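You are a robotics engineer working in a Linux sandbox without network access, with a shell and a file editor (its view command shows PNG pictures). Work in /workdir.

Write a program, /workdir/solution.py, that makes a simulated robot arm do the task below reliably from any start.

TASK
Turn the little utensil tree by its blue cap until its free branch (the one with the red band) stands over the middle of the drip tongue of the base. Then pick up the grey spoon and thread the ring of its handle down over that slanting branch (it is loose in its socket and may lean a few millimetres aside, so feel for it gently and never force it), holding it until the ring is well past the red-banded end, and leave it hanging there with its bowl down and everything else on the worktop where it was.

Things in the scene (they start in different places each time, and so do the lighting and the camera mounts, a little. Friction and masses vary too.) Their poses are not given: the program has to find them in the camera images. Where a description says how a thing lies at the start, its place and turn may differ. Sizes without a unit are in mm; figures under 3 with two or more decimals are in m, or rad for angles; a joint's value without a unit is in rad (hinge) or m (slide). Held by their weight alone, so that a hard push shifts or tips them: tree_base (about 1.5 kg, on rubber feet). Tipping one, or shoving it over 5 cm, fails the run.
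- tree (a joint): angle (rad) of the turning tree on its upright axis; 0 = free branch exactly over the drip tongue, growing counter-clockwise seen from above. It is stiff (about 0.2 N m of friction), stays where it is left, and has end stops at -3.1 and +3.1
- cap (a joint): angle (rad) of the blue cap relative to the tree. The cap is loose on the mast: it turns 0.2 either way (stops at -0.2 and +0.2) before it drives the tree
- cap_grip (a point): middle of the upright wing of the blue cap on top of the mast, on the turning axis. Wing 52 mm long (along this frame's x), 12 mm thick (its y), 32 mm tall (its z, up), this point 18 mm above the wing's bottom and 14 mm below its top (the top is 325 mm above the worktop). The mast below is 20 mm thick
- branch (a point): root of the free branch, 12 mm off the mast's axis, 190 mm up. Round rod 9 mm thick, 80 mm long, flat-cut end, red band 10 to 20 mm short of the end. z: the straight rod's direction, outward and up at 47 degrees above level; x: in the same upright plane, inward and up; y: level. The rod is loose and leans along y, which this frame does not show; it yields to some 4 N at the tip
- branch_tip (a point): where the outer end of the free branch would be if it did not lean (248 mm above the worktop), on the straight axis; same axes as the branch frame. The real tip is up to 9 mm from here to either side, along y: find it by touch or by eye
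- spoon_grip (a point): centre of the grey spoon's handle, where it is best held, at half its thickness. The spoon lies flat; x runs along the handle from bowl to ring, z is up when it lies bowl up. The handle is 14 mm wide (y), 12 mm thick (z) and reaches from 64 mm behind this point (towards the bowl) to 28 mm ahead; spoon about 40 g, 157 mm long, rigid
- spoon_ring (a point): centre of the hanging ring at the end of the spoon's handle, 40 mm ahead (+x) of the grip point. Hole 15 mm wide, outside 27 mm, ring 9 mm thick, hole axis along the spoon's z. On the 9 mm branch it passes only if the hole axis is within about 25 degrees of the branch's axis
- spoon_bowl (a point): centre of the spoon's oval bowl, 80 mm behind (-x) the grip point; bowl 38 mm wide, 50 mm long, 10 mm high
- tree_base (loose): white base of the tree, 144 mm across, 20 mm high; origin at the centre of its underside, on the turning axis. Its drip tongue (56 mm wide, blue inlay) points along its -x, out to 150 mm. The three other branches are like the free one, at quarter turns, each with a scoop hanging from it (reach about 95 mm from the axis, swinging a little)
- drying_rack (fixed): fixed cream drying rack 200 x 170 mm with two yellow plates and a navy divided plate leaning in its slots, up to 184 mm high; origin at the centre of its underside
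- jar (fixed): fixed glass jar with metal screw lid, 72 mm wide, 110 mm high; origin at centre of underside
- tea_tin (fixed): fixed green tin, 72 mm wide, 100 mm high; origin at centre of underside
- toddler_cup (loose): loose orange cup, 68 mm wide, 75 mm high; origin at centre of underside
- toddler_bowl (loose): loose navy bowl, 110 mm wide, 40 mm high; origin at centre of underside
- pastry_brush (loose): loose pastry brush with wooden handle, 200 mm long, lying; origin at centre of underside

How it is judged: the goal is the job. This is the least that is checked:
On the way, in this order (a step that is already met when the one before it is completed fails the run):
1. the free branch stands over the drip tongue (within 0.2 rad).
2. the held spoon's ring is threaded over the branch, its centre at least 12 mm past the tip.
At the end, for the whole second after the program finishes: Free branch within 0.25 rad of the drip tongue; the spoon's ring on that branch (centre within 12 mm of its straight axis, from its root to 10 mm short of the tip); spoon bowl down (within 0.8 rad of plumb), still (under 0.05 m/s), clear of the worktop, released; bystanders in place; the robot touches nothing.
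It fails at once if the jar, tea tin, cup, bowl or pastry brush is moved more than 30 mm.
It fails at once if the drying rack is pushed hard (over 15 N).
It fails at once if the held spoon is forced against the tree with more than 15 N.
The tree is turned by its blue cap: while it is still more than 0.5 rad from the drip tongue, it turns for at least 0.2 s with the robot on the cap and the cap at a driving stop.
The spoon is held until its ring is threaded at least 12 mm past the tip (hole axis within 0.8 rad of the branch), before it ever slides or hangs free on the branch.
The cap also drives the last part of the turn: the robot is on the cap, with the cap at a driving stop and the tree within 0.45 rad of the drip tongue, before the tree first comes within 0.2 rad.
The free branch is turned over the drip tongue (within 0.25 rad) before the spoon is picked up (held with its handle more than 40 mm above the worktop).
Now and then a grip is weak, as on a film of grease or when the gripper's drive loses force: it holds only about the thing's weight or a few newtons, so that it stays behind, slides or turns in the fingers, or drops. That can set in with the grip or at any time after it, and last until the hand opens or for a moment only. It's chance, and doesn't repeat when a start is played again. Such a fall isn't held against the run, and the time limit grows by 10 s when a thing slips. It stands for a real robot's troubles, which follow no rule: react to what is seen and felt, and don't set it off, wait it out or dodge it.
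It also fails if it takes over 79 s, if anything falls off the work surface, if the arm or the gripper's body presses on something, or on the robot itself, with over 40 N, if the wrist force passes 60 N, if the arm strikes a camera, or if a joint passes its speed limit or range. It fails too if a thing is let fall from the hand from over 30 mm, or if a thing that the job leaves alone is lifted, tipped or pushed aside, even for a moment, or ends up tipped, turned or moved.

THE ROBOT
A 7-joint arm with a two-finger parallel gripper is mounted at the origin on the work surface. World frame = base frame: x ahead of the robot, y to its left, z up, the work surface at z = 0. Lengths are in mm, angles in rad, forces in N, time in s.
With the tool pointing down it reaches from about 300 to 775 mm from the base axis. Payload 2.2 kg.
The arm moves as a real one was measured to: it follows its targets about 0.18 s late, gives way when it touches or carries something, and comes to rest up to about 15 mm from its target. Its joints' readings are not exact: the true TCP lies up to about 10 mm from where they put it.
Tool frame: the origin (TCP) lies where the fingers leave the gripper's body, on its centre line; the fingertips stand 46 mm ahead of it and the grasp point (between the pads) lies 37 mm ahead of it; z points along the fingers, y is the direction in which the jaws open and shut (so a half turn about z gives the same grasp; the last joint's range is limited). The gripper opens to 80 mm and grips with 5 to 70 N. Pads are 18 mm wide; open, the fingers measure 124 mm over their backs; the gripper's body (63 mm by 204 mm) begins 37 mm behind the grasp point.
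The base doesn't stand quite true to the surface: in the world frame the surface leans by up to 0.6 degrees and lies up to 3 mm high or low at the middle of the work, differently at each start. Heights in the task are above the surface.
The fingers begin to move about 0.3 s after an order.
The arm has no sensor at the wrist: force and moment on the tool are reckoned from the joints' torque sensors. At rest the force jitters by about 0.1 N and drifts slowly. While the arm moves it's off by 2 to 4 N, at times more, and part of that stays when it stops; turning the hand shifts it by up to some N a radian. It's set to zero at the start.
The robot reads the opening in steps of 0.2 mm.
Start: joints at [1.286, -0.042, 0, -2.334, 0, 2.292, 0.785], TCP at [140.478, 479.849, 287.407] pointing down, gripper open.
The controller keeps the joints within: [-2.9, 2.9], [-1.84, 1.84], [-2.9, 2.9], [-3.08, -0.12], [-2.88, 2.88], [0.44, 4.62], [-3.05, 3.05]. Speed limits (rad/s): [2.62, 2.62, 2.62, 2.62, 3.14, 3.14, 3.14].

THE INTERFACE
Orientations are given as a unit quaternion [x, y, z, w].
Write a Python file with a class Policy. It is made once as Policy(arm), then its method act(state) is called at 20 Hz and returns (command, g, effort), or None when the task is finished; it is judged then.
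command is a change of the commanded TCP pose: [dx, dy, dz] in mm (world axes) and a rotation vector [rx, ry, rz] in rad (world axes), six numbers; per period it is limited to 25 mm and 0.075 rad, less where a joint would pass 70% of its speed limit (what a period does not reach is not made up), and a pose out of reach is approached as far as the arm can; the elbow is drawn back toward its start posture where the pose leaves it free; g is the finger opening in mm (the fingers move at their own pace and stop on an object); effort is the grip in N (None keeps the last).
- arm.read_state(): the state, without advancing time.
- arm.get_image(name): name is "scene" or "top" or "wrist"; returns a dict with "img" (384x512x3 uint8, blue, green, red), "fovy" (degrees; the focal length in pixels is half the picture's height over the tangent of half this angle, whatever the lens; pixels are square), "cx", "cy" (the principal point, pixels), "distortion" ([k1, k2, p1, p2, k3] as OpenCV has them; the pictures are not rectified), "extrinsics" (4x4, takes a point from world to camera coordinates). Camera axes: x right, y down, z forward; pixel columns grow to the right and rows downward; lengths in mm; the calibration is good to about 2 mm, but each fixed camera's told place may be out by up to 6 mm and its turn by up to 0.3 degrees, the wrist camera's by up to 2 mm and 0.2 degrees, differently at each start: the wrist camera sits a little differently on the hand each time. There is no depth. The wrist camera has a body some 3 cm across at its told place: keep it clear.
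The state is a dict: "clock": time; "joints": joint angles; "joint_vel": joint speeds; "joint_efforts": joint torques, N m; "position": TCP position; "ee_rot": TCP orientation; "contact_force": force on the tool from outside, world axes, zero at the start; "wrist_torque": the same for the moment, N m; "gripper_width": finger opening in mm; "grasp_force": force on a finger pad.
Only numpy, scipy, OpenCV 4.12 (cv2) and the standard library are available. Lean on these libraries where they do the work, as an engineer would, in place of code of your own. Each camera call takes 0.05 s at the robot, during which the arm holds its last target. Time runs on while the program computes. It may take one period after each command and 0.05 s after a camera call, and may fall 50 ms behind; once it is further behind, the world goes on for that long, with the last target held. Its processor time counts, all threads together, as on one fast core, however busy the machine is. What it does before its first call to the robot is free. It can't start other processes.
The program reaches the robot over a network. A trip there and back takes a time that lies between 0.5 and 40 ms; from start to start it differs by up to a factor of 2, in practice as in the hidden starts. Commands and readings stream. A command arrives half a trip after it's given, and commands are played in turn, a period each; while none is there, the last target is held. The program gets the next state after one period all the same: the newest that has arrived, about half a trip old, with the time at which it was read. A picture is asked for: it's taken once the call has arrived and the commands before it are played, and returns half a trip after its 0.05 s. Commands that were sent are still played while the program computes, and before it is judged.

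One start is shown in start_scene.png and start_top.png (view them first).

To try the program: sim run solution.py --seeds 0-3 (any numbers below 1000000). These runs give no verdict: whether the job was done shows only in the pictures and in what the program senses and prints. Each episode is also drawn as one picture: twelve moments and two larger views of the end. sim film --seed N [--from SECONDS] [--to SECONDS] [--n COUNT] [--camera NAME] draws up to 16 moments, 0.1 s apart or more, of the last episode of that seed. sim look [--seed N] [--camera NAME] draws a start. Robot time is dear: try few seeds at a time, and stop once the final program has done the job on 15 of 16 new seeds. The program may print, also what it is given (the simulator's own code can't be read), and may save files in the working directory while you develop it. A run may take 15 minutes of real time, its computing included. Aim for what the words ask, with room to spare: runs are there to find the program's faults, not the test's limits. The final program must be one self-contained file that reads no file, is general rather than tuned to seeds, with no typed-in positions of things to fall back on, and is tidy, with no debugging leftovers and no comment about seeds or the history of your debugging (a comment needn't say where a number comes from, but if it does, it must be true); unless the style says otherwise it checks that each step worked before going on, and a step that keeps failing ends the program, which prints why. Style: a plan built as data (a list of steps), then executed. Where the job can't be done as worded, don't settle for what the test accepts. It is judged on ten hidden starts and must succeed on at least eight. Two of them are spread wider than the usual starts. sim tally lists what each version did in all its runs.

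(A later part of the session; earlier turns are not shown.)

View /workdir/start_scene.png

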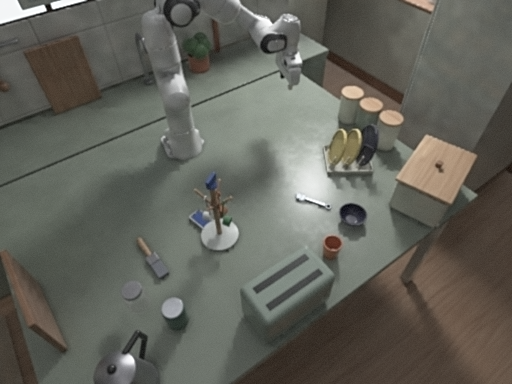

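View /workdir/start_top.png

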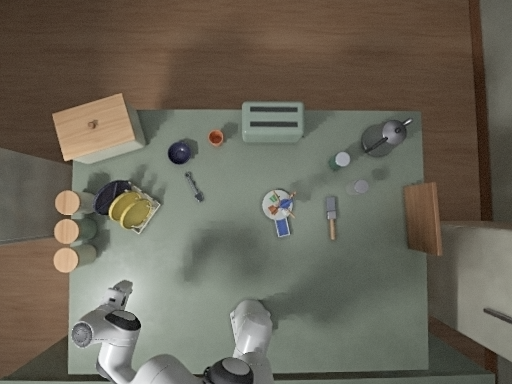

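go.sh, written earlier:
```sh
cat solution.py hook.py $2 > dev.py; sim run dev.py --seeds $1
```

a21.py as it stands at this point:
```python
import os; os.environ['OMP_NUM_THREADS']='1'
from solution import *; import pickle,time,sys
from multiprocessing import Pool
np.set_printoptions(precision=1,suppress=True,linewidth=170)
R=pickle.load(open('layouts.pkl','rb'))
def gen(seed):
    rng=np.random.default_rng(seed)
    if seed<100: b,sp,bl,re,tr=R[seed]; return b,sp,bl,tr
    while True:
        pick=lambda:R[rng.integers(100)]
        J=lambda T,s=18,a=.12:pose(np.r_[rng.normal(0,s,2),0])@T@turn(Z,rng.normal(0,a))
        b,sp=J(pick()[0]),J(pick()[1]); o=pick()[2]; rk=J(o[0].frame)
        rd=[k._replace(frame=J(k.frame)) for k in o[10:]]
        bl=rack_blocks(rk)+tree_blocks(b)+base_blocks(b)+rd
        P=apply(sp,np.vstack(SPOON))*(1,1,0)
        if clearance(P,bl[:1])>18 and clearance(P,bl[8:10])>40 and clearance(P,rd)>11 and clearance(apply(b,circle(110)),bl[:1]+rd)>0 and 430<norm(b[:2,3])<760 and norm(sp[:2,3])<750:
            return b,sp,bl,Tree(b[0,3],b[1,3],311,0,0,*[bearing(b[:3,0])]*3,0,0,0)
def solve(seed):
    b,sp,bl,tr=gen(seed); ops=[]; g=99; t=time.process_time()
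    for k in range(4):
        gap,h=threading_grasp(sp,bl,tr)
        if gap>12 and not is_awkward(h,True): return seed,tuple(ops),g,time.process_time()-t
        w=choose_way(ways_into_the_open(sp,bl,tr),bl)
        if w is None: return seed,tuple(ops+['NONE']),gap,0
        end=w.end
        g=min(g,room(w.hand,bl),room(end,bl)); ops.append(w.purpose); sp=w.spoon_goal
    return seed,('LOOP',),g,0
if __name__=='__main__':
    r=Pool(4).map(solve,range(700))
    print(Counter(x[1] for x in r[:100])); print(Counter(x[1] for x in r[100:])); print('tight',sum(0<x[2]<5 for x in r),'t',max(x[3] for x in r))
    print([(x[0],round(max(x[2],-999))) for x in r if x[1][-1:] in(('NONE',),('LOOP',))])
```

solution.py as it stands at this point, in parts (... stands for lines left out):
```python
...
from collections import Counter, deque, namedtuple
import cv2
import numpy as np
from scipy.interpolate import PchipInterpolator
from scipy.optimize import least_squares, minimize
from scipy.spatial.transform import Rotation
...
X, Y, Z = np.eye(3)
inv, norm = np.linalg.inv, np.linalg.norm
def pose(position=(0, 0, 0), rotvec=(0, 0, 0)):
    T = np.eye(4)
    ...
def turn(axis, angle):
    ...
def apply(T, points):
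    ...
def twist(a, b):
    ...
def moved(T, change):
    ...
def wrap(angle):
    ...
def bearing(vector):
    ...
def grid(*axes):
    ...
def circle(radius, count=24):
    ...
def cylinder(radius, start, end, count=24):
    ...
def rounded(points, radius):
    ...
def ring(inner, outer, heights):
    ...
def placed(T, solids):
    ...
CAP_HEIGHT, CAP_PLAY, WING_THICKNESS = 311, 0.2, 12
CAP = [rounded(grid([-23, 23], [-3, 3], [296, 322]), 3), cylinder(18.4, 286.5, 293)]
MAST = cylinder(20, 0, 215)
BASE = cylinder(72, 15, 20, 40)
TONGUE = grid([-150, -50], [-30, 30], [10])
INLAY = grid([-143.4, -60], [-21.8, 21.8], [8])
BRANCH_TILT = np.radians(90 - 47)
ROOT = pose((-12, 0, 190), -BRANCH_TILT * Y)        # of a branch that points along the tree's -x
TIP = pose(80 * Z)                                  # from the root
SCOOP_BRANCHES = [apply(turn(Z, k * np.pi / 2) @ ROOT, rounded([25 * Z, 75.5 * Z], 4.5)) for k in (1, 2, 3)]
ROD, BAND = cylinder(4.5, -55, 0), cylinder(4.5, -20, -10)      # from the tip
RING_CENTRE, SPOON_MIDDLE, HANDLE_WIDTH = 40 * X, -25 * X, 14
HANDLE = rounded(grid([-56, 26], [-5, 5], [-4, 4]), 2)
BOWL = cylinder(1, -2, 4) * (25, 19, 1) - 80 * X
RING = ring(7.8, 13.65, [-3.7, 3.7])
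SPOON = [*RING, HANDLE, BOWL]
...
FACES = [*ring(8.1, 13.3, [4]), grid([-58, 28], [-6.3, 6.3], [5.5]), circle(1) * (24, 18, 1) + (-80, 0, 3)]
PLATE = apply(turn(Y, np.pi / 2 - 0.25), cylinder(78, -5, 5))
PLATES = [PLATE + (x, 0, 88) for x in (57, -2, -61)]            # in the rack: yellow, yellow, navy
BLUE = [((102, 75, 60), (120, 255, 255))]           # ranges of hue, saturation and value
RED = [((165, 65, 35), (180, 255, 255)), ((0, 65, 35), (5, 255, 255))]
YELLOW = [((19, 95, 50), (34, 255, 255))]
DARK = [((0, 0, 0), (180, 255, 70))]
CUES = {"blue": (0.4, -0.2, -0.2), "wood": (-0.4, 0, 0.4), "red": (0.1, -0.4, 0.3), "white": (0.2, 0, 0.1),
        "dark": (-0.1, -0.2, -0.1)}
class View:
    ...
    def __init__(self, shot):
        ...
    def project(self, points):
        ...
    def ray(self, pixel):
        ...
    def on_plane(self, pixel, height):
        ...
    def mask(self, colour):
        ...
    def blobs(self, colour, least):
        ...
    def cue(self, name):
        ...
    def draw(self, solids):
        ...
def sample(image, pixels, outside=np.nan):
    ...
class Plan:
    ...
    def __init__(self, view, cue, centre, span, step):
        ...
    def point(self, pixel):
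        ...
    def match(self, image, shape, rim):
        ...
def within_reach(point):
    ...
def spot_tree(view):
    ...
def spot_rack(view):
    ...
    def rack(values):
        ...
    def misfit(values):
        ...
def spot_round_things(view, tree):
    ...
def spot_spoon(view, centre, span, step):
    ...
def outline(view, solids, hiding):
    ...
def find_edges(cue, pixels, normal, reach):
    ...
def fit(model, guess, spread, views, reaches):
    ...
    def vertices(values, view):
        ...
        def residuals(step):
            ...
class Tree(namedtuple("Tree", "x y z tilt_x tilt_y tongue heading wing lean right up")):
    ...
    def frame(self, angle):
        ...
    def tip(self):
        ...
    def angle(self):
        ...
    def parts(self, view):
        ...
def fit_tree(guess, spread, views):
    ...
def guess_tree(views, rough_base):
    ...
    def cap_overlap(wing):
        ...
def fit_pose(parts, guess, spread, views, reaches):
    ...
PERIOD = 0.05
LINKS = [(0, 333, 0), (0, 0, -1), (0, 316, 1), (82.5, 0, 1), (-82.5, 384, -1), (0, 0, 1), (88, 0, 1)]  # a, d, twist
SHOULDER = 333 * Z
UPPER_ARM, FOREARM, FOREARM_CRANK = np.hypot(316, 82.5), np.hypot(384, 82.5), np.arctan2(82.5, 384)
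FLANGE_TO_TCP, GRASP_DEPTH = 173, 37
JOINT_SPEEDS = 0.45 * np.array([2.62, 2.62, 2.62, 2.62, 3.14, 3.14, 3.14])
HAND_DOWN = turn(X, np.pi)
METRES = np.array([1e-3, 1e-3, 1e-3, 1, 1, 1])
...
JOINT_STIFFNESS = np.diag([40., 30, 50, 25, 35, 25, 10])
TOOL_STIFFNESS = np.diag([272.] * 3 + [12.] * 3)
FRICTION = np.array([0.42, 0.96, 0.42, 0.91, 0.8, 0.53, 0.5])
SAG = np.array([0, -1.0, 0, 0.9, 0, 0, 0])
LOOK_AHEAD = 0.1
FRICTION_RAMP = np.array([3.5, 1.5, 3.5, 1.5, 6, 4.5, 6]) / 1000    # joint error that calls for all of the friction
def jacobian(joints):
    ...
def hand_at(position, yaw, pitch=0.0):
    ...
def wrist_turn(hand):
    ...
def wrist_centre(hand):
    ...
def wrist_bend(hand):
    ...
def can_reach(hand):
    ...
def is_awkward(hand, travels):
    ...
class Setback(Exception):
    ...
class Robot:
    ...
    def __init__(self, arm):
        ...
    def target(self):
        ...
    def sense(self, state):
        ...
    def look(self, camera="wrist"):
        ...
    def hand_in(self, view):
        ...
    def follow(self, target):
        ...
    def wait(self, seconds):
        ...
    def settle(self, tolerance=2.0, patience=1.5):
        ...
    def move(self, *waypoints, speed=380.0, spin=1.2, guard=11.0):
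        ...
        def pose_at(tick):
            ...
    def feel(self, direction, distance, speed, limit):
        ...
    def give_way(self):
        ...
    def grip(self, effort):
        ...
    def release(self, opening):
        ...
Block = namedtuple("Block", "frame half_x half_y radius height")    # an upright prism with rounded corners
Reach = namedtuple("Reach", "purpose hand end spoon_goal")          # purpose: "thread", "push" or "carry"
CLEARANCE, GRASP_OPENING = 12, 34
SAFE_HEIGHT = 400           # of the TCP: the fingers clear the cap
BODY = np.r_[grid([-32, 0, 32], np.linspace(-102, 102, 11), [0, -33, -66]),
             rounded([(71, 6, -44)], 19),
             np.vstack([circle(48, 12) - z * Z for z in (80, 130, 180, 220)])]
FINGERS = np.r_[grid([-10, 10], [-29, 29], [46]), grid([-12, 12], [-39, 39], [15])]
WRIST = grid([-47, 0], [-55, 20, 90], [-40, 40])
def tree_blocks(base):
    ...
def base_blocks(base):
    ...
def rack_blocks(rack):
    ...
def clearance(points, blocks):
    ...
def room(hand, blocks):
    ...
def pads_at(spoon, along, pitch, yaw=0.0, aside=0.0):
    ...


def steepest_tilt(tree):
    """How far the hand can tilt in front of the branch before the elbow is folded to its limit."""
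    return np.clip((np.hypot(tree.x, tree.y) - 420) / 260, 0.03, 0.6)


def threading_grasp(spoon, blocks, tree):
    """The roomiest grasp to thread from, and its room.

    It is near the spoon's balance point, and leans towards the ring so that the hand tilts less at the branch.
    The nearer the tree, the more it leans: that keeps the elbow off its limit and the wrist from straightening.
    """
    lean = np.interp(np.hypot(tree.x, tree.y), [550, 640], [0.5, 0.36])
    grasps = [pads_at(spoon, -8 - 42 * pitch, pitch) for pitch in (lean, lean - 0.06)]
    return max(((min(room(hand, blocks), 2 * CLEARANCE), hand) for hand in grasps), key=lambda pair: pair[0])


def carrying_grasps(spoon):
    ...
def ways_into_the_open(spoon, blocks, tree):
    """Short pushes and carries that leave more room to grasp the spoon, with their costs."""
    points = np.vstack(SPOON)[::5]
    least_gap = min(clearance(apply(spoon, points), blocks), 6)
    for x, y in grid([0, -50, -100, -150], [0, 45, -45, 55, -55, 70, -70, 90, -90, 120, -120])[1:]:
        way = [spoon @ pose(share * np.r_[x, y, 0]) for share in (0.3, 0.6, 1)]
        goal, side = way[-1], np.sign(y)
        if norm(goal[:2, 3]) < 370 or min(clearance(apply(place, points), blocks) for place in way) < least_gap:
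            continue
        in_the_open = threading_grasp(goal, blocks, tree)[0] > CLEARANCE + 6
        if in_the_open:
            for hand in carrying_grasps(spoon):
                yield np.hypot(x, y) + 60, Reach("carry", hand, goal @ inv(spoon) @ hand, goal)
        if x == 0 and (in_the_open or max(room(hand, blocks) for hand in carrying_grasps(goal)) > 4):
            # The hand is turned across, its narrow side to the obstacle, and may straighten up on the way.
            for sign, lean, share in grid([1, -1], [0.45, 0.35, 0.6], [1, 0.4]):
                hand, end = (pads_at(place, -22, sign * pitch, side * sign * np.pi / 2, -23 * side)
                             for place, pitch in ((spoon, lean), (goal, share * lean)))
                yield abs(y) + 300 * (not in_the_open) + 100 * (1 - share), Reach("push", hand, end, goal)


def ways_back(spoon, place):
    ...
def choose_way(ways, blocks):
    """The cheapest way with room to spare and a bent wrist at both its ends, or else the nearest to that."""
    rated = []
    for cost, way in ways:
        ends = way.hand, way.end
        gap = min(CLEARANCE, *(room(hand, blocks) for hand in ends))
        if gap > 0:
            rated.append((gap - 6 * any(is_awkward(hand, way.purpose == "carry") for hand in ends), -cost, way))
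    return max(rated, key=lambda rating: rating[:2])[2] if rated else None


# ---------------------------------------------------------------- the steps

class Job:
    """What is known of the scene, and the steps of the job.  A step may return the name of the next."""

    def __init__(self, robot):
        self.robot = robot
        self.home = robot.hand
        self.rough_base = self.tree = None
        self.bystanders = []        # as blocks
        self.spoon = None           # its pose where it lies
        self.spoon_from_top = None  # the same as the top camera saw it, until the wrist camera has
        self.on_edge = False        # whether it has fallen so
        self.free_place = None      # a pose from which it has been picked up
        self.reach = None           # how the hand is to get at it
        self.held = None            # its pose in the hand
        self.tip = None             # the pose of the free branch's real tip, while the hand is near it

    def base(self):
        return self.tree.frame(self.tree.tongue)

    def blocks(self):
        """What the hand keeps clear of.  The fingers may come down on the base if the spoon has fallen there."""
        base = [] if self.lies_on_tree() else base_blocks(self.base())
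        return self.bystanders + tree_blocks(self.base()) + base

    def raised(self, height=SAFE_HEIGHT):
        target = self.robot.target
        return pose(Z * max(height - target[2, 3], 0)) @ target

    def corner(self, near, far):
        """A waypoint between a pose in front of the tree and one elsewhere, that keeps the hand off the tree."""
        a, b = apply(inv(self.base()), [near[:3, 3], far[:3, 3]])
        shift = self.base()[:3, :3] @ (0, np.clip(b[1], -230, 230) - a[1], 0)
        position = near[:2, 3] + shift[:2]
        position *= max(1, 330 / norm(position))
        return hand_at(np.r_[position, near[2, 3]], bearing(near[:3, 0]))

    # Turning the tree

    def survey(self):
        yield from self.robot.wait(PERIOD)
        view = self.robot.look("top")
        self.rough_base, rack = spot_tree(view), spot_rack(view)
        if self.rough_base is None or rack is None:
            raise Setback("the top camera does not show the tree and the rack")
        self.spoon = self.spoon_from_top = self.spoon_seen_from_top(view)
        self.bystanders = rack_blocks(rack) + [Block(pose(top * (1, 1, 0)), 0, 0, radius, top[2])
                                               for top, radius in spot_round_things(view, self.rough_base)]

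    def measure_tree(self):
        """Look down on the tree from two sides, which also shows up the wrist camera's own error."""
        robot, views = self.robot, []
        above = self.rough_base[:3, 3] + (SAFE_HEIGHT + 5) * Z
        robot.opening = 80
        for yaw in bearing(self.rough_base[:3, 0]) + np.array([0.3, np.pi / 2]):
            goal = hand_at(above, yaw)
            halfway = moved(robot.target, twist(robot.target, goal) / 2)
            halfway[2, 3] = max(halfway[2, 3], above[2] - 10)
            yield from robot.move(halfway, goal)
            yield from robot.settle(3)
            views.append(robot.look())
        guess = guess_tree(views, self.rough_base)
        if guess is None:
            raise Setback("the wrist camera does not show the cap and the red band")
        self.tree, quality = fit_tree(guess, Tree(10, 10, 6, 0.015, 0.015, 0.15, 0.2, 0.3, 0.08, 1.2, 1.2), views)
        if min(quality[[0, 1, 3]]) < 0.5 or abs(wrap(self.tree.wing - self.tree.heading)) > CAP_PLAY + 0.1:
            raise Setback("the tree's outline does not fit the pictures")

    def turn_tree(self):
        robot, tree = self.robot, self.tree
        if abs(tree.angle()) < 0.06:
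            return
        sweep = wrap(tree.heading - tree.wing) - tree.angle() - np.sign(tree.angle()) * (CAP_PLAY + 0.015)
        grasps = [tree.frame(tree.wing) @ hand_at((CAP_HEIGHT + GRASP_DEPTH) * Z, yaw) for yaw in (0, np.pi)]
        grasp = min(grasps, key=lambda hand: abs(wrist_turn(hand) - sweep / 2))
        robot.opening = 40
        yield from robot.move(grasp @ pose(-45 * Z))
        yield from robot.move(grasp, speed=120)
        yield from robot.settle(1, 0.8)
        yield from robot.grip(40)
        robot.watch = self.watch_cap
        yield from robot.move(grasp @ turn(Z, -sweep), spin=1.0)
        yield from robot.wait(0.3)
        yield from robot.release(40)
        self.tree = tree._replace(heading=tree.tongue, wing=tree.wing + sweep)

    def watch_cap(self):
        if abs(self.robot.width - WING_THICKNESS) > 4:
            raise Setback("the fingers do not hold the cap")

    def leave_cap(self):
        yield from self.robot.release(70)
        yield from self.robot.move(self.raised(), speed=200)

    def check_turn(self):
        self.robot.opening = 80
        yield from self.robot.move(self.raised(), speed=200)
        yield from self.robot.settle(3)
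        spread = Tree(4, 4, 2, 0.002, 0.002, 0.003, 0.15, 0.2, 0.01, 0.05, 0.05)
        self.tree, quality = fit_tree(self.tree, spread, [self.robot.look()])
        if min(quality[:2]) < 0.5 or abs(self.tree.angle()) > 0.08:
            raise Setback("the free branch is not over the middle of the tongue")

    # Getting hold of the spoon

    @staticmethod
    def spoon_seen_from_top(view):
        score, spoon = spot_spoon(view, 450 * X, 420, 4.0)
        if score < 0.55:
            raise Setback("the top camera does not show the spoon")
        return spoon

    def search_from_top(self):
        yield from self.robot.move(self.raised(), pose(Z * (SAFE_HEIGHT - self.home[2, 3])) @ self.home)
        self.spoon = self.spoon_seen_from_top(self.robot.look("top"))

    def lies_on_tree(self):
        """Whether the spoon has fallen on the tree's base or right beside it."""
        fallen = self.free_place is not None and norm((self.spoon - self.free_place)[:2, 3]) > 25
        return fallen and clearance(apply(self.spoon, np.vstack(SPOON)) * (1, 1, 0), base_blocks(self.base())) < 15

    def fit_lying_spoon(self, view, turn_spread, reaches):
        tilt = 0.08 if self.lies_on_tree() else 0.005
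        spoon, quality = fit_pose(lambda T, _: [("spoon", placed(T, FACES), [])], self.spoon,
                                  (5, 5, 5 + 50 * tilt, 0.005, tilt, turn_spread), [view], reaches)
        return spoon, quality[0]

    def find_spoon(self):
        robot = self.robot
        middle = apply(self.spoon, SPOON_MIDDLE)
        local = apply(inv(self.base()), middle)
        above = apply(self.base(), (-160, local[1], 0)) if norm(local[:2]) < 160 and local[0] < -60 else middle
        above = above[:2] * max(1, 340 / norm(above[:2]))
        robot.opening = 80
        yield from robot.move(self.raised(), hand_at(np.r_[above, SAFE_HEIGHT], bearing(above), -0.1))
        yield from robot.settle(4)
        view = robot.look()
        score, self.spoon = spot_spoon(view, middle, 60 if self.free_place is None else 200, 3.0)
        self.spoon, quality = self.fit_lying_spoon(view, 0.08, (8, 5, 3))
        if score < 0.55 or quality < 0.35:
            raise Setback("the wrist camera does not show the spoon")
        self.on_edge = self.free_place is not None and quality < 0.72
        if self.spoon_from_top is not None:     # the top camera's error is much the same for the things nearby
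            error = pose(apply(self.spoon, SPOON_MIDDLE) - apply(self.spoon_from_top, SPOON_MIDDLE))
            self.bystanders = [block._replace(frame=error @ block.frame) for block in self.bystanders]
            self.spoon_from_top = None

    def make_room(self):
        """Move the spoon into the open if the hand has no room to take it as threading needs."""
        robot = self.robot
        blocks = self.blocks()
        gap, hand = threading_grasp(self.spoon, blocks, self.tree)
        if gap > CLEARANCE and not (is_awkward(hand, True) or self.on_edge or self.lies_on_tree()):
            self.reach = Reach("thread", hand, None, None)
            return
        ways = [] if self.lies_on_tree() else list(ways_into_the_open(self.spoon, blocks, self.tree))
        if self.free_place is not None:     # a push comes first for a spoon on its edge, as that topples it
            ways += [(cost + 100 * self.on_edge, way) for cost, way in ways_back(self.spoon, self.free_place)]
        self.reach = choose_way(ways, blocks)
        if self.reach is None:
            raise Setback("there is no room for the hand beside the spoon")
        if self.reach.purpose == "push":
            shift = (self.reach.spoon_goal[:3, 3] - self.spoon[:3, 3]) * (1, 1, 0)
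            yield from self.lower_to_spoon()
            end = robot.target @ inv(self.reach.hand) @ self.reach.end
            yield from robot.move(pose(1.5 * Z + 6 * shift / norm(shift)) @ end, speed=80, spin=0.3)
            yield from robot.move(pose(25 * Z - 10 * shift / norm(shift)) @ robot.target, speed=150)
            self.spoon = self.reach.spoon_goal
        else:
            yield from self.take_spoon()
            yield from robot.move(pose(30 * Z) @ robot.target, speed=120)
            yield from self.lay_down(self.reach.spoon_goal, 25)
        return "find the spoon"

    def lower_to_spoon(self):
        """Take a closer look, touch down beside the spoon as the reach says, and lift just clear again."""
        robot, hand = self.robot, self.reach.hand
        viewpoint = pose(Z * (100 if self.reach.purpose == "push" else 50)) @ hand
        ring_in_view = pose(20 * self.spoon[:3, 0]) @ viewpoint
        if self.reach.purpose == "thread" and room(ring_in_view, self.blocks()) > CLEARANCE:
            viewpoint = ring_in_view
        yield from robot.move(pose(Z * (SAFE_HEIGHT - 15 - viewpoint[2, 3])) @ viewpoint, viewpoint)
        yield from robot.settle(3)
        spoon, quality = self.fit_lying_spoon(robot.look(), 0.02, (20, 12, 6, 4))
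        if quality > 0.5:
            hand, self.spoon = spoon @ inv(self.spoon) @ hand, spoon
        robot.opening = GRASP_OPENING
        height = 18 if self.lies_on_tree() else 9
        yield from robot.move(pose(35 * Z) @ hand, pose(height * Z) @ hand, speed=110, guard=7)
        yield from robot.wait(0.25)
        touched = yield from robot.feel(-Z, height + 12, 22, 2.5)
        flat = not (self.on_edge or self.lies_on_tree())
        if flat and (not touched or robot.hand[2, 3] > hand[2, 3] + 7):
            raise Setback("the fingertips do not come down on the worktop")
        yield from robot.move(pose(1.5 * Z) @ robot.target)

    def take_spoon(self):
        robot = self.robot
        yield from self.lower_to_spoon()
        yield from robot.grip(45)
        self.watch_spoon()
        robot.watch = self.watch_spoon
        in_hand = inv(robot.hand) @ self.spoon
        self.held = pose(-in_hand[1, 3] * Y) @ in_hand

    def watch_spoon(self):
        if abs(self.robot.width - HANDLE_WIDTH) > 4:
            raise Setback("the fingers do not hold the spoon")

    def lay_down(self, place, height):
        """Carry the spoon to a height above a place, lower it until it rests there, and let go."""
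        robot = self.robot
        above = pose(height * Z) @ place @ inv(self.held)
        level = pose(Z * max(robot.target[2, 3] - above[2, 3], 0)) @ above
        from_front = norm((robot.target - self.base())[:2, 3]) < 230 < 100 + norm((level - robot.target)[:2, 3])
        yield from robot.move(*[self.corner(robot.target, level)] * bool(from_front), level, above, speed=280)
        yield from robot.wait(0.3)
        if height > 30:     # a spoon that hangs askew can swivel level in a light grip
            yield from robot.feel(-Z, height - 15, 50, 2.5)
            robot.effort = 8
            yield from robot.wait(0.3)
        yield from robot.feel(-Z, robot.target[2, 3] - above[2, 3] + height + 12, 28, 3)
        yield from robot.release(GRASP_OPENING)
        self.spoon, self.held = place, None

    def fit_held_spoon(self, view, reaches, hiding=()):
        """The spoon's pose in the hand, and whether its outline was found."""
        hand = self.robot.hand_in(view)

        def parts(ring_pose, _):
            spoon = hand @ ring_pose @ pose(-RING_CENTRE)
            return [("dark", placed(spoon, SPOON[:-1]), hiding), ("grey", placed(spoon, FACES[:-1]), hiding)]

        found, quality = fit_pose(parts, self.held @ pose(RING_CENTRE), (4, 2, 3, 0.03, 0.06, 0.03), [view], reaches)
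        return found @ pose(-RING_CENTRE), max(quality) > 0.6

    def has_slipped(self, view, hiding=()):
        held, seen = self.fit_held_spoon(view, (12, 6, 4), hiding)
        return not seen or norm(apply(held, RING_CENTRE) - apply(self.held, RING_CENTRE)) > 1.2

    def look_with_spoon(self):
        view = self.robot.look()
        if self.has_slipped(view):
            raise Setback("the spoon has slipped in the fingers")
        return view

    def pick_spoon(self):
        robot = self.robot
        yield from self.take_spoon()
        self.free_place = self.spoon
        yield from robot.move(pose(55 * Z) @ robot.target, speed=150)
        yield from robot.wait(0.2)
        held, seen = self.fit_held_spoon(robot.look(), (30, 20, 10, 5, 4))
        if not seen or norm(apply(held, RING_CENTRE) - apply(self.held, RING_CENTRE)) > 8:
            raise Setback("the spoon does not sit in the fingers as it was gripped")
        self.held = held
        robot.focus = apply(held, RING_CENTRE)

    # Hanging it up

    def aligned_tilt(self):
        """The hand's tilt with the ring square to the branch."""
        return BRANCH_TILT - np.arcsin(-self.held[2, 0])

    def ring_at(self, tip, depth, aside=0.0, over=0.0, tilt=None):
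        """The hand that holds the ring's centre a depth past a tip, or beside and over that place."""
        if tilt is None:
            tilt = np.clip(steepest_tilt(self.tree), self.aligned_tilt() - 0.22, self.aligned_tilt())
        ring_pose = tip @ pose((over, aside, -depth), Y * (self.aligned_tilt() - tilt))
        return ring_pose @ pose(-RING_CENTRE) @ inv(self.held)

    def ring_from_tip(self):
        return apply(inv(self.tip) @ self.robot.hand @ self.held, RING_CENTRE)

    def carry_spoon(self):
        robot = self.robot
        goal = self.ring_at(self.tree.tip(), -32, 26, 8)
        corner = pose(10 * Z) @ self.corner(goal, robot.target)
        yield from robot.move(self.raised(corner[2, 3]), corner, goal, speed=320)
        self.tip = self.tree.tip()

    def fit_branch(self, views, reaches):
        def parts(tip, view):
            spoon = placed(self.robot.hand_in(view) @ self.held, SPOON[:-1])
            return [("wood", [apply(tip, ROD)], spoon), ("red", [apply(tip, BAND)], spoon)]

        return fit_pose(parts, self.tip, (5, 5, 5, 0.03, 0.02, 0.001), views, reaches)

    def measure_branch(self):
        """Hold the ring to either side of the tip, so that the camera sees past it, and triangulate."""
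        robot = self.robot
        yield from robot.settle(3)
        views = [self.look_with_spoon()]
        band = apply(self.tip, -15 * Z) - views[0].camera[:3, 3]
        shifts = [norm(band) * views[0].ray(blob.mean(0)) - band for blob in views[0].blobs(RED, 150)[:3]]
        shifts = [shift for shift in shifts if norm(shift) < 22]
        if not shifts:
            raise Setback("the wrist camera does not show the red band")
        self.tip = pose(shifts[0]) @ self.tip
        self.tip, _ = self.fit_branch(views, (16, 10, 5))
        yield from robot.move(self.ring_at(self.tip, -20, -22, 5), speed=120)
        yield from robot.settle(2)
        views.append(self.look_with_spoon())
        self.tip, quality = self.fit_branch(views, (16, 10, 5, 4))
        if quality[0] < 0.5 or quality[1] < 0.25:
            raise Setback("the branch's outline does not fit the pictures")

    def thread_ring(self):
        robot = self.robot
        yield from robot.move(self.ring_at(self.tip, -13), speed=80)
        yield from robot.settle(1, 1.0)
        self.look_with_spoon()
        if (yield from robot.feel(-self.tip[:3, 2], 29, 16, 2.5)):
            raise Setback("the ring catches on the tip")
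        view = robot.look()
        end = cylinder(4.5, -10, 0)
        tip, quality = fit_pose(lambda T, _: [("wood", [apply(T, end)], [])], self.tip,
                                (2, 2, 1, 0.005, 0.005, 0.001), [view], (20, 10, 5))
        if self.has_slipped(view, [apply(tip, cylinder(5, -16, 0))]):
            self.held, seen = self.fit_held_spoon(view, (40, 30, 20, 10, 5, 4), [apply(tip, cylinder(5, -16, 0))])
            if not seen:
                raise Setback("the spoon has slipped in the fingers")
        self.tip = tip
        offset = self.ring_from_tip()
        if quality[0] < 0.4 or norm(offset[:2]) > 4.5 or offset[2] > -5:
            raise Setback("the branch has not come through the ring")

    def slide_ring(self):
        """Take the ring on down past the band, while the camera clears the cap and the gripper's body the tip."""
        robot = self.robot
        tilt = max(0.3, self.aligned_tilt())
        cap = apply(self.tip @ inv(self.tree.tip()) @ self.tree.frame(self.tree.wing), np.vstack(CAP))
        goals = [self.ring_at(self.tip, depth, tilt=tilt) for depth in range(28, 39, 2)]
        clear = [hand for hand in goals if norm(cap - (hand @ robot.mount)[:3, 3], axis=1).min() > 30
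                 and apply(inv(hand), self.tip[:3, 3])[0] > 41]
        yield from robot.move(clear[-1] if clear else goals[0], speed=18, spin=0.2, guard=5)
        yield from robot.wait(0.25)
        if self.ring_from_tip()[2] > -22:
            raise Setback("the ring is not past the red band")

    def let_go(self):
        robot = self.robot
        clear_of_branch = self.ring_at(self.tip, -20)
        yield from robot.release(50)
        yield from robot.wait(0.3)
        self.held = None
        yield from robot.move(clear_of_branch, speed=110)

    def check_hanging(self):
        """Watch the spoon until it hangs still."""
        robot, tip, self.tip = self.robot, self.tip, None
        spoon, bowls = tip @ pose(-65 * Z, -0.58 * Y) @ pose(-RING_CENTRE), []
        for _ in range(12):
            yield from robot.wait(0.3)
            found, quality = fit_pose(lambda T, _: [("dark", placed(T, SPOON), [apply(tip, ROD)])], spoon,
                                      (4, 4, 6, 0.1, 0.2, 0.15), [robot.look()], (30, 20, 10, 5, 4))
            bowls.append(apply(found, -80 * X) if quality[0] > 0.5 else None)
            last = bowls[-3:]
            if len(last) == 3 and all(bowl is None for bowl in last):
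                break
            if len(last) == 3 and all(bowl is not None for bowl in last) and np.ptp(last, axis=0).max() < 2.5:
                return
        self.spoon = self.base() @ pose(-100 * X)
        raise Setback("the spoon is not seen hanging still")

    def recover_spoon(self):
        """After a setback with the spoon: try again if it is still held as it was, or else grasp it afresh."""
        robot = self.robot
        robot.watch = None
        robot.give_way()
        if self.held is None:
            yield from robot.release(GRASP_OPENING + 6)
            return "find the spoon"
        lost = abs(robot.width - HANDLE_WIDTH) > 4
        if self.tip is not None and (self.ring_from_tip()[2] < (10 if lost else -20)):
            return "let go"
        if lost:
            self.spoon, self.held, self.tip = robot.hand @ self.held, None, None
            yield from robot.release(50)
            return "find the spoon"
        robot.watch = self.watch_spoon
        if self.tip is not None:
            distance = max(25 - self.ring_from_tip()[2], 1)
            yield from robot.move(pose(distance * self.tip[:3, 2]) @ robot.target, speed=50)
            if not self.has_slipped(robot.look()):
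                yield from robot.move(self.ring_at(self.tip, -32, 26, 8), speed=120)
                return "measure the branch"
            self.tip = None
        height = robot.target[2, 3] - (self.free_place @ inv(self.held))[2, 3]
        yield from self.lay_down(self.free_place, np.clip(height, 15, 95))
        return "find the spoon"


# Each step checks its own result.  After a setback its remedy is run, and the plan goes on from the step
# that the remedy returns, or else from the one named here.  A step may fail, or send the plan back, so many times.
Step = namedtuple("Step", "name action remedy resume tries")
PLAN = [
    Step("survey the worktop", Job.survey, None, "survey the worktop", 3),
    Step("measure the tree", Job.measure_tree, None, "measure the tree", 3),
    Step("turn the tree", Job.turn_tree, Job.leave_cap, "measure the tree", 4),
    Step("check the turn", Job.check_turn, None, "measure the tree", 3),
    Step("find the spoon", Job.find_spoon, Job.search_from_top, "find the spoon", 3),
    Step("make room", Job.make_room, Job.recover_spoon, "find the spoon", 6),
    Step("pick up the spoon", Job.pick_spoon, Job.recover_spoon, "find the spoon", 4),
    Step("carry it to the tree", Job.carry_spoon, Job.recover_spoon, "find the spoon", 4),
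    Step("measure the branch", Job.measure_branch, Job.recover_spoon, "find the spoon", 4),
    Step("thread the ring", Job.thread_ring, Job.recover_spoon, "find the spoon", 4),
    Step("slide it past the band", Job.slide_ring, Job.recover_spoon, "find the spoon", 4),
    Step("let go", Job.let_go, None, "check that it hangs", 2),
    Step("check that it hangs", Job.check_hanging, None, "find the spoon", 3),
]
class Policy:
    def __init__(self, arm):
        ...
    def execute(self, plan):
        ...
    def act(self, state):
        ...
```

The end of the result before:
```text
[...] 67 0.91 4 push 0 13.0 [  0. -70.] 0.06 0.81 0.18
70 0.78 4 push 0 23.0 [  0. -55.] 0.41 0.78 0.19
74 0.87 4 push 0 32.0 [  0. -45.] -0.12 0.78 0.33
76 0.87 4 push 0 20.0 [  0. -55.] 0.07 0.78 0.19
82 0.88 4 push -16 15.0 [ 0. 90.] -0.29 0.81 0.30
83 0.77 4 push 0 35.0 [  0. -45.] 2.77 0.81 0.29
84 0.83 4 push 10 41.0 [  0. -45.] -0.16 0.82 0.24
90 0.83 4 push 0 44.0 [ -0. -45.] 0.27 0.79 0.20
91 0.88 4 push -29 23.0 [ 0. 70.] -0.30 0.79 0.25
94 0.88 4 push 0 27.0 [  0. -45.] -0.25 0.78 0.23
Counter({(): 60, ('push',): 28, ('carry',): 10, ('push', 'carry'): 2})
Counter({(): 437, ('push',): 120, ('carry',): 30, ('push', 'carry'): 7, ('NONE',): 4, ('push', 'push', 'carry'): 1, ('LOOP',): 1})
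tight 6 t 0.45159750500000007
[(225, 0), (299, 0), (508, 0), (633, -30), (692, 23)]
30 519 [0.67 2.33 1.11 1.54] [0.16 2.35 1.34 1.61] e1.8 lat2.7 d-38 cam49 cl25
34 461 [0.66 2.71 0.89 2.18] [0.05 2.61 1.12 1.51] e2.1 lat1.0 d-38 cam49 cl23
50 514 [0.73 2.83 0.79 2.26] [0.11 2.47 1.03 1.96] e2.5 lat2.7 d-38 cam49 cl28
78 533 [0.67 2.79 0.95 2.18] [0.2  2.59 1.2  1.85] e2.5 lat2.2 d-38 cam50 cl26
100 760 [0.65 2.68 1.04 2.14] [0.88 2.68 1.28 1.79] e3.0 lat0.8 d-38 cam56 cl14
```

```bash
cd /workdir && python3 - <<'E'
s=open('solution.py').read()
def rep(a,b):
    global s
    assert s.count(a)==1,a
    s=s.replace(a,b)
rep('''def threading_grasp(spoon, blocks, tree):
    """The roomiest grasp to thread from, and its room.
''','''def threading_grasp(spoon, blocks, tree, least_room):
    """The roomiest grasp to thread from, or None if there is too little room for one.
''')
rep('''    return max(((min(room(hand, blocks), 2 * CLEARANCE), hand) for hand in grasps), key=lambda pair: pair[0])
''','''    gaps = [min(room(hand, blocks), 2 * CLEARANCE) * (not is_awkward(hand, True)) for hand in grasps if can_reach(hand)]
    return grasps[np.argmax(gaps)] if max(gaps, default=0) > least_room else None
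''')
rep('''    gaps = [min(room(hand, blocks), 2 * CLEARANCE) * (not is_awkward(hand, True)) for hand in grasps if can_reach(hand)]
    return grasps[np.argmax(gaps)] if max(gaps, default=0) > least_room else None
''','''    gaps = [min(room(hand, blocks), 2 * CLEARANCE) for hand in grasps]
    hand = grasps[np.argmax(gaps)]
    return hand if max(gaps) > least_room and not is_awkward(hand, True) else None
''')
rep('threading_grasp(goal, blocks, tree)[0] > CLEARANCE + 6','threading_grasp(goal, blocks, tree, CLEARANCE + 6) is not None')
rep('''        gap, hand = threading_grasp(self.spoon, blocks, self.tree)
        if gap > CLEARANCE and not (is_awkward(hand, True) or self.on_edge or self.lies_on_tree()):
''','''        hand = threading_grasp(self.spoon, blocks, self.tree, CLEARANCE)
        if hand is not None and not (self.on_edge or self.lies_on_tree()):
''')
rep('''        self.held = None            # its pose in the hand
''','''        self.held = None            # its pose in the hand
        self.gripped = None         # the same when the fingers closed
        self.retries = 0            # at the branch, with this grip
''')
rep('''        self.held = pose(-in_hand[1, 3] * Y) @ in_hand
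''','''        self.held = self.gripped = pose(-in_hand[1, 3] * Y) @ in_hand
        self.retries = 0
''')
rep('''    def pick_spoon(self):
''','''    def measure_grip(self):
        """Measure the spoon's pose in the hand.  Returns whether it is held firmly and much as it was gripped."""
        robot = self.robot
        held, seen = self.fit_held_spoon(robot.look(), (30, 20, 10, 5, 4))
        sound = seen and robot.squeeze > robot.effort / 2 and ring_shift(held, self.gripped) < 8
        if sound:
            self.held, robot.focus = held, apply(held, RING_CENTRE)
        return sound

    def pick_spoon(self):
''')
rep('''        held, seen = self.fit_held_spoon(robot.look(), (30, 20, 10, 5, 4))
        if not seen or norm(apply(held, RING_CENTRE) - apply(self.held, RING_CENTRE)) > 8:
            raise Setback("the spoon does not sit in the fingers as it was gripped")
        self.held = held
        robot.focus = apply(held, RING_CENTRE)
''','''        if not self.measure_grip():
            raise Setback("the spoon does not sit firmly in the fingers as it was gripped")
''')
rep('norm(apply(held, RING_CENTRE) - apply(self.held, RING_CENTRE)) > 1.2','ring_shift(held, self.held) > 1.2')
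rep('''# ---------------------------------------------------------------- the steps

''','''# ---------------------------------------------------------------- the steps

def ring_shift(spoon, other):
    return norm(apply(spoon, RING_CENTRE) - apply(other, RING_CENTRE))


''')
rep('''            if not self.has_slipped(robot.look()):
''','''            self.retries += 1
            if self.retries <= 2 and self.measure_grip():
''')
rep('try again if it is still held as it was','try again if it is still held well')
rep('''Job.measure_branch, Job.recover_spoon, "find the spoon", 4)''','''Job.measure_branch, Job.recover_spoon, "find the spoon", 6)''')
rep('''Job.thread_ring, Job.recover_spoon, "find the spoon", 4)''','''Job.thread_ring, Job.recover_spoon, "find the spoon", 6)''')
open('solution.py','w').write(s)
s=open('a21.py').read()
rep('''gap,h=threading_grasp(sp,bl,tr)
        if gap>12 and not is_awkward(h,True)''','''gap=0;h=threading_grasp(sp,bl,tr,12)
        if h is not None''')
open('a21.py','w').write(s)
E
python3 a21.py; sh go.sh 63,51,89 2>&1 | grep -v '^    fit'
```

```text
Counter({(): 60, ('push',): 28, ('carry',): 10, ('push', 'carry'): 2})
Counter({(): 437, ('push',): 120, ('carry',): 30, ('push', 'carry'): 7, ('NONE',): 4, ('push', 'push', 'carry'): 1, ('LOOP',): 1})
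tight 6 t 0.446685875
[(225, 0), (299, 0), (508, 0), (633, 0), (692, 23)]
seed 63: ran (19.5 s, 2.06 s of it while the program computed)
  peaks (forces smoothed over 0.04 s; joint_speed as a share of its limit): {'wrist_N': 3.94, 'joint_speed': 0.37}
  printed:
    0.1 survey the worktop [ 1.29 -0.04  0.   -2.33  0.    2.29  0.79] w80.6 f0
    0.1 measure the tree [ 1.29 -0.04  0.   -2.33  0.    2.29  0.79] w80.6 f0
        fit measure the tree [1, 2] [516.56 -25.31 315.28  -0.01  -0.01  -0.11   1.25   1.13  -0.03  -1.12  -0.32] [1.   0.85 0.77 0.96 0.8 ] 0.07s
        angle 1.363 cap -0.115
    5.3 turn the tree [ 0.27 -0.16 -0.3  -2.14 -0.05  1.99 -0.69] w79.9 f0
    11.3 check the turn [-0.02 -0.08 -0.02 -2.2  -0.02  2.13  1.07] w32.5 f0
        fit check the turn [3] [516.4  -25.52 315.24  -0.01  -0.01  -0.11  -0.11  -0.32  -0.03  -1.12  -0.32] [0.87 0.87 0.92 1.   0.82] 0.04s
        angle 0.000 cap -0.211
    12.1 find the spoon [-0.02 -0.12 -0.02 -2.12 -0.02  2.01  1.07] w79.5 f0
        fit find the spoon [4] [ 1.1   0.69 -0.39 -0.    0.    0.06] [1.] 0.01s
    13.4 make room [ 0.07 -0.02  0.06 -2.03  0.    2.1   0.79] w79.9 f0
    13.4 s, make room: there is no room for the hand beside the spoon
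    13.7 find the spoon [ 0.07 -0.02  0.06 -2.02  0.    2.1   0.79] w79.9 f0
        fit find the spoon [5] [ 1.62  1.73 -1.13 -0.   -0.    0.06] [1.] 0.01s
    14.6 make room [ 0.08  0.04  0.06 -1.95  0.    2.1   0.79] w79.9 f0
    14.6 s, make room: there is no room for the hand beside the spoon
    14.9 find the spoon [ 0.08  0.04  0.06 -1.95  0.    2.1   0.79] w79.9 f0
        fit find the spoon [6] [ 1.32  2.33 -0.63 -0.    0.    0.06] [1.] 0.01s
    15.4 make room [ 0.08  0.04  0.05 -1.95  0.    2.1   0.79] w79.9 f0
    15.4 s, make room: there is no room for the hand beside the spoon
    15.8 find the spoon [ 0.09  0.04  0.05 -1.95  0.    2.1   0.79] w79.9 f0
        fit find the spoon [7] [ 1.26  2.34 -0.78 -0.   -0.    0.06] [1.] 0.00s
    16.2 make room [ 0.09  0.04  0.05 -1.95  0.    2.09  0.79] w79.9 f0
    16.2 s, make room: there is no room for the hand beside the spoon
    16.6 find the spoon [ 0.09  0.04  0.04 -1.95  0.    2.09  0.79] w79.9 f0
        fit find the spoon [8] [ 1.35  2.4  -0.85 -0.   -0.    0.06] [1.] 0.01s
    17.1 make room [ 0.1   0.05  0.04 -1.95  0.    2.09  0.79] w79.9 f0
    17.1 s, make room: there is no room for the hand beside the spoon
    17.4 find the spoon [ 0.1   0.04  0.04 -1.95  0.    2.09  0.79] w79.9 f0
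        fit find the spoon [9] [ 1.22  2.42 -0.62 -0.    0.    0.06] [1.] 0.01s
    17.9 make room [ 0.1   0.05  0.03 -1.95  0.    2.09  0.79] w79.9 f0
    17.9 s, make room: there is no room for the hand beside the spoon
    Stopping: 'make room' has not worked in 6 tries.
    d/run_506_-26.pkl
seed 51: ran (48.16 s, 1.19 s of it while the program computed)
  peaks (forces smoothed over 0.04 s; joint_speed as a share of its limit): {'wrist_N': 7.31, 'joint_speed': 0.46}
  printed:
    0.1 survey the worktop [ 1.29 -0.04  0.   -2.33  0.    2.29  0.79] w80.6 f0
    0.1 measure the tree [ 1.29 -0.04  0.   -2.33  0.    2.29  0.79] w80.6 f0
        fit measure the tree [1, 2] [ 587.91 -276.7   312.91   -0.02   -0.01   -0.32    1.8     1.69    0.07   -0.51    0.32] [0.92 0.87 0.87 0.98 0.81] 0.07s
        angle 2.114 cap -0.105
    6.1 turn the tree [-0.27  0.27 -0.17 -1.61  0.05  1.87 -0.9 ] w79.9 f0
    13.1 check the turn [-0.31  0.31 -0.14 -1.69  0.03  2.02  0.86] w32.5 f0
        fit check the turn [3] [ 588.69 -276.67  312.35   -0.02   -0.01   -0.32   -0.32   -0.52    0.07   -0.51    0.32] [0.87 0.88 0.74 0.96 0.77] 0.04s
        angle 0.003 cap -0.205
    13.9 find the spoon [-0.34  0.28 -0.11 -1.61  0.02  1.91  0.86] w79.9 f0
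        fit find the spoon [4] [ 0.38 -3.21 -3.81  0.   -0.   -0.04] [0.97] 0.01s
    16.1 make room [ 0.05  0.25  0.2  -1.68 -0.06  2.03  0.82] w79.9 f0
        fit make room [5] [-3.9   5.23  1.07  0.    0.    0.  ] [0.81] 0.02s
        reach push
    24.1 find the spoon [ 0.57  0.74 -0.31 -1.89 -0.54  2.68 -0.62] w33.9 f0
        fit find the spoon [6] [-0.68 -2.83 -4.18  0.   -0.   -0.03] [0.98] 0.01s
    27.5 make room [ 0.5   0.21 -0.25 -1.73  0.06  2.03  0.73] w79.9 f0
        reach thread
    27.5 pick up the spoon [ 0.5   0.21 -0.25 -1.73  0.06  2.03  0.73] w79.9 f0
        fit pick up the spoon [7] [-5.08  5.99 -0.33 -0.   -0.    0.  ] [0.86] 0.03s
        fit pick up the spoon [8] [ 0.98  0.97  1.68 -0.01  0.01  0.01] [0.92 0.86] 0.03s
        ring in hand [60.78 -0.88 29.77] pitch 0.28
    33.8 carry it to the tree [ 0.37  0.77 -0.08 -1.57 -0.06  2.07  0.45] w13.5 f45
    36.6 measure the branch [ 0.08 -0.12 -0.51 -2.61  0.31  2.96  0.34] w13.5 f45
        fit measure the branch [9] [-0.03 -0.02 -0.01 -0.   -0.   -0.  ] [0.94 0.71] 0.02s
        fit measure the branch [9] [-2.66 -1.49  2.99 -0.   -0.   -0.  ] [0.54 0.44] 0.02s
        fit measure the branch [10] [-0.13 -0.05 -0.08 -0.01  0.02 -0.  ] [0.87 0.61] 0.02s
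        fit measure the branch [9, 10] [-1.18 -0.47 -2.92 -0.   -0.   -0.  ] [0.57 0.46] 0.03s
    37.8 thread the ring [-0.   -0.03 -0.47 -2.53  0.61  2.94  0.03] w13.5 f45
        fit thread the ring [11] [-0.03 -0.02 -0.04  0.    0.   -0.  ] [0.89 0.68] 0.02s
        fit thread the ring [12] [-0.89  0.13  1.33 -0.   -0.    0.  ] [0.7] 0.02s
        fit thread the ring [12] [ 0.01 -0.05  0.16 -0.   -0.   -0.  ] [0.9  0.65] 0.02s
        ring from tip [  0.57  -0.24 -16.84] cam r 78
    41.3 slide it past the band [-0.33  0.1  -0.06 -2.47  0.77  3.   -0.06] w13.5 f45
        ring from tip [ -0.04  -0.26 -38.08] cam r 64
    43.2 let go [-0.47  0.17  0.09 -2.42  0.78  3.04 -0.07] w13.5 f45
    45.1 check that it hangs [-0.53 -0.01  0.12 -2.54  0.67  2.98  0.03] w49.9 f0
        fit check that it hangs [13] [-3.35 -3.82  1.39  0.04 -0.02  0.08] [0.78] 0.03s
        fit check that it hangs [14] [ 2.46 -5.31  5.75  0.01 -0.04  0.06] [0.7] 0.02s
        fit check that it hangs [15] [-1.39 -4.43  2.95  0.03 -0.03  0.07] [0.71] 0.02s
        fit check that it hangs [16] [-0.83 -4.63  3.43  0.02 -0.03  0.06] [0.67] 0.02s
        fit check that it hangs [17] [-0.71 -4.52  3.56  0.02 -0.03  0.07] [0.69] 0.02s
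    The spoon hangs on the free branch.
    d/run_587_-260.pkl
seed 89: ran (45.06 s, 1.05 s of it while the program computed)
  peaks (forces smoothed over 0.04 s; joint_speed as a share of its limit): {'wrist_N': 9.04, 'joint_speed': 0.47}
  printed:
    0.1 survey the worktop [ 1.29 -0.04  0.   -2.33  0.    2.29  0.79] w80.6 f0
    0.1 measure the tree [ 1.29 -0.04  0.   -2.33 -0.    2.29  0.79] w80.6 f0
        fit measure the tree [1, 2] [ 517.31 -149.32  314.73   -0.     -0.     -0.47    1.32    1.46    0.06   -0.16   -2.02] [0.95 0.88 0.82 1.   0.84] 0.07s
        angle 1.791 cap 0.142
    5.6 turn the tree [ 0.04 -0.07 -0.29 -2.04 -0.02  1.98 -0.53] w79.9 f0
    12.4 check the turn [-0.24 -0.02 -0.04 -2.13 -0.01  2.11  1.19] w32.5 f0
        fit check the turn [3] [ 516.92 -149.36  314.53   -0.     -0.     -0.47   -0.47   -0.67    0.06   -0.16   -2.02] [0.88 0.89 0.94 1.   0.87] 0.03s
        angle 0.001 cap -0.201
    13.2 find the spoon [-0.24 -0.06 -0.03 -2.05 -0.01  2.    1.19] w79.5 f0
        fit find the spoon [4] [ 0.44 -1.21  1.11 -0.    0.   -0.05] [0.98] 0.01s
    14.9 make room [ 0.02  0.12  0.18 -1.86 -0.02  2.08  0.81] w79.9 f0
        fit make room [5] [-4.62  3.88  3.52 -0.    0.   -0.  ] [0.91] 0.03s
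        reach carry
    23.6 find the spoon [ 0.24  0.5   0.01 -2.36 -0.02  2.86  1.25] w29.3 f0
        fit find the spoon [6] [ 0.12 -0.16  0.85 -0.    0.   -0.05] [1.] 0.01s
    25.7 make room [ 0.28 -0.29 -0.   -2.32 -0.    2.12  0.8 ] w79.9 f0
        reach thread
    25.7 pick up the spoon [ 0.28 -0.29 -0.   -2.32 -0.    2.12  0.8 ] w79.9 f0
        fit pick up the spoon [7] [-5.08  0.41  2.28  0.   -0.   -0.  ] [0.87] 0.03s
        fit pick up the spoon [8] [ 0.24  0.09  1.26 -0.    0.01  0.01] [0.88 0.74] 0.03s
        ring in hand [63.66 -0.02 11.06] pitch 0.49
    32.1 carry it to the tree [ 0.16  0.45  0.06 -2.13  0.19  2.12  1.05] w13.5 f45
    34.5 measure the branch [-0.03 -0.39 -0.17 -2.81 -0.18  2.68  1.19] w13.5 f45
        fit measure the branch [9] [-0.04  0.    0.01  0.    0.   -0.  ] [0.89 0.4 ] 0.02s
        fit measure the branch [9] [-1.84 -1.18  3.94 -0.    0.    0.  ] [1.  0.6] 0.01s
        fit measure the branch [10] [-0.16  0.03 -0.15  0.    0.01  0.  ] [0.86 0.54] 0.02s
        fit measure the branch [9, 10] [-0.35 -0.04  0.94 -0.    0.    0.  ] [0.8  0.58] 0.02s
    35.6 thread the ring [-0.08 -0.39 -0.22 -2.85 -0.17  2.72  1.07] w13.5 f45
        fit thread the ring [11] [-0.06  0.01 -0.   -0.    0.   -0.  ] [0.88 0.48] 0.03s
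        fit thread the ring [12] [ 1.25 -0.42  0.81 -0.   -0.    0.  ] [0.87] 0.01s
        fit thread the ring [12] [-0.07  0.08 -0.14 -0.01  0.02 -0.01] [0.78 0.59] 0.02s
        ring from tip [ -1.74   0.58 -16.41] cam r 66
    38.7 slide it past the band [-0.15 -0.22 -0.09 -2.8  -0.08  2.84  1.05] w13.5 f45
        ring from tip [ -0.64   0.13 -38.18] cam r 53
    40.8 let go [-0.2  -0.12 -0.05 -2.77 -0.07  2.96  1.05] w13.5 f45
    42.7 check that it hangs [-0.21 -0.35 -0.02 -2.83 -0.04  2.75  1.03] w49.9 f0
        fit check that it hangs [13] [-1.78 -4.21  2.    0.01 -0.02  0.03] [0.86] 0.02s
        fit check that it hangs [14] [-1.68 -4.3   2.91  0.01 -0.02  0.02] [0.86] 0.02s
        fit check that it hangs [15] [-1.69 -4.28  2.94  0.01 -0.02  0.03] [0.88] 0.02s
    The spoon hangs on the free branch.
    d/run_517_-139.pkl
seed 51 drawn, picture: /workdir/pics/film_21_51.png
seed 63 drawn, picture: /workdir/pics/film_21_63.png
seed 89 drawn, picture: /workdir/pics/film_21_89.png
3 run
```

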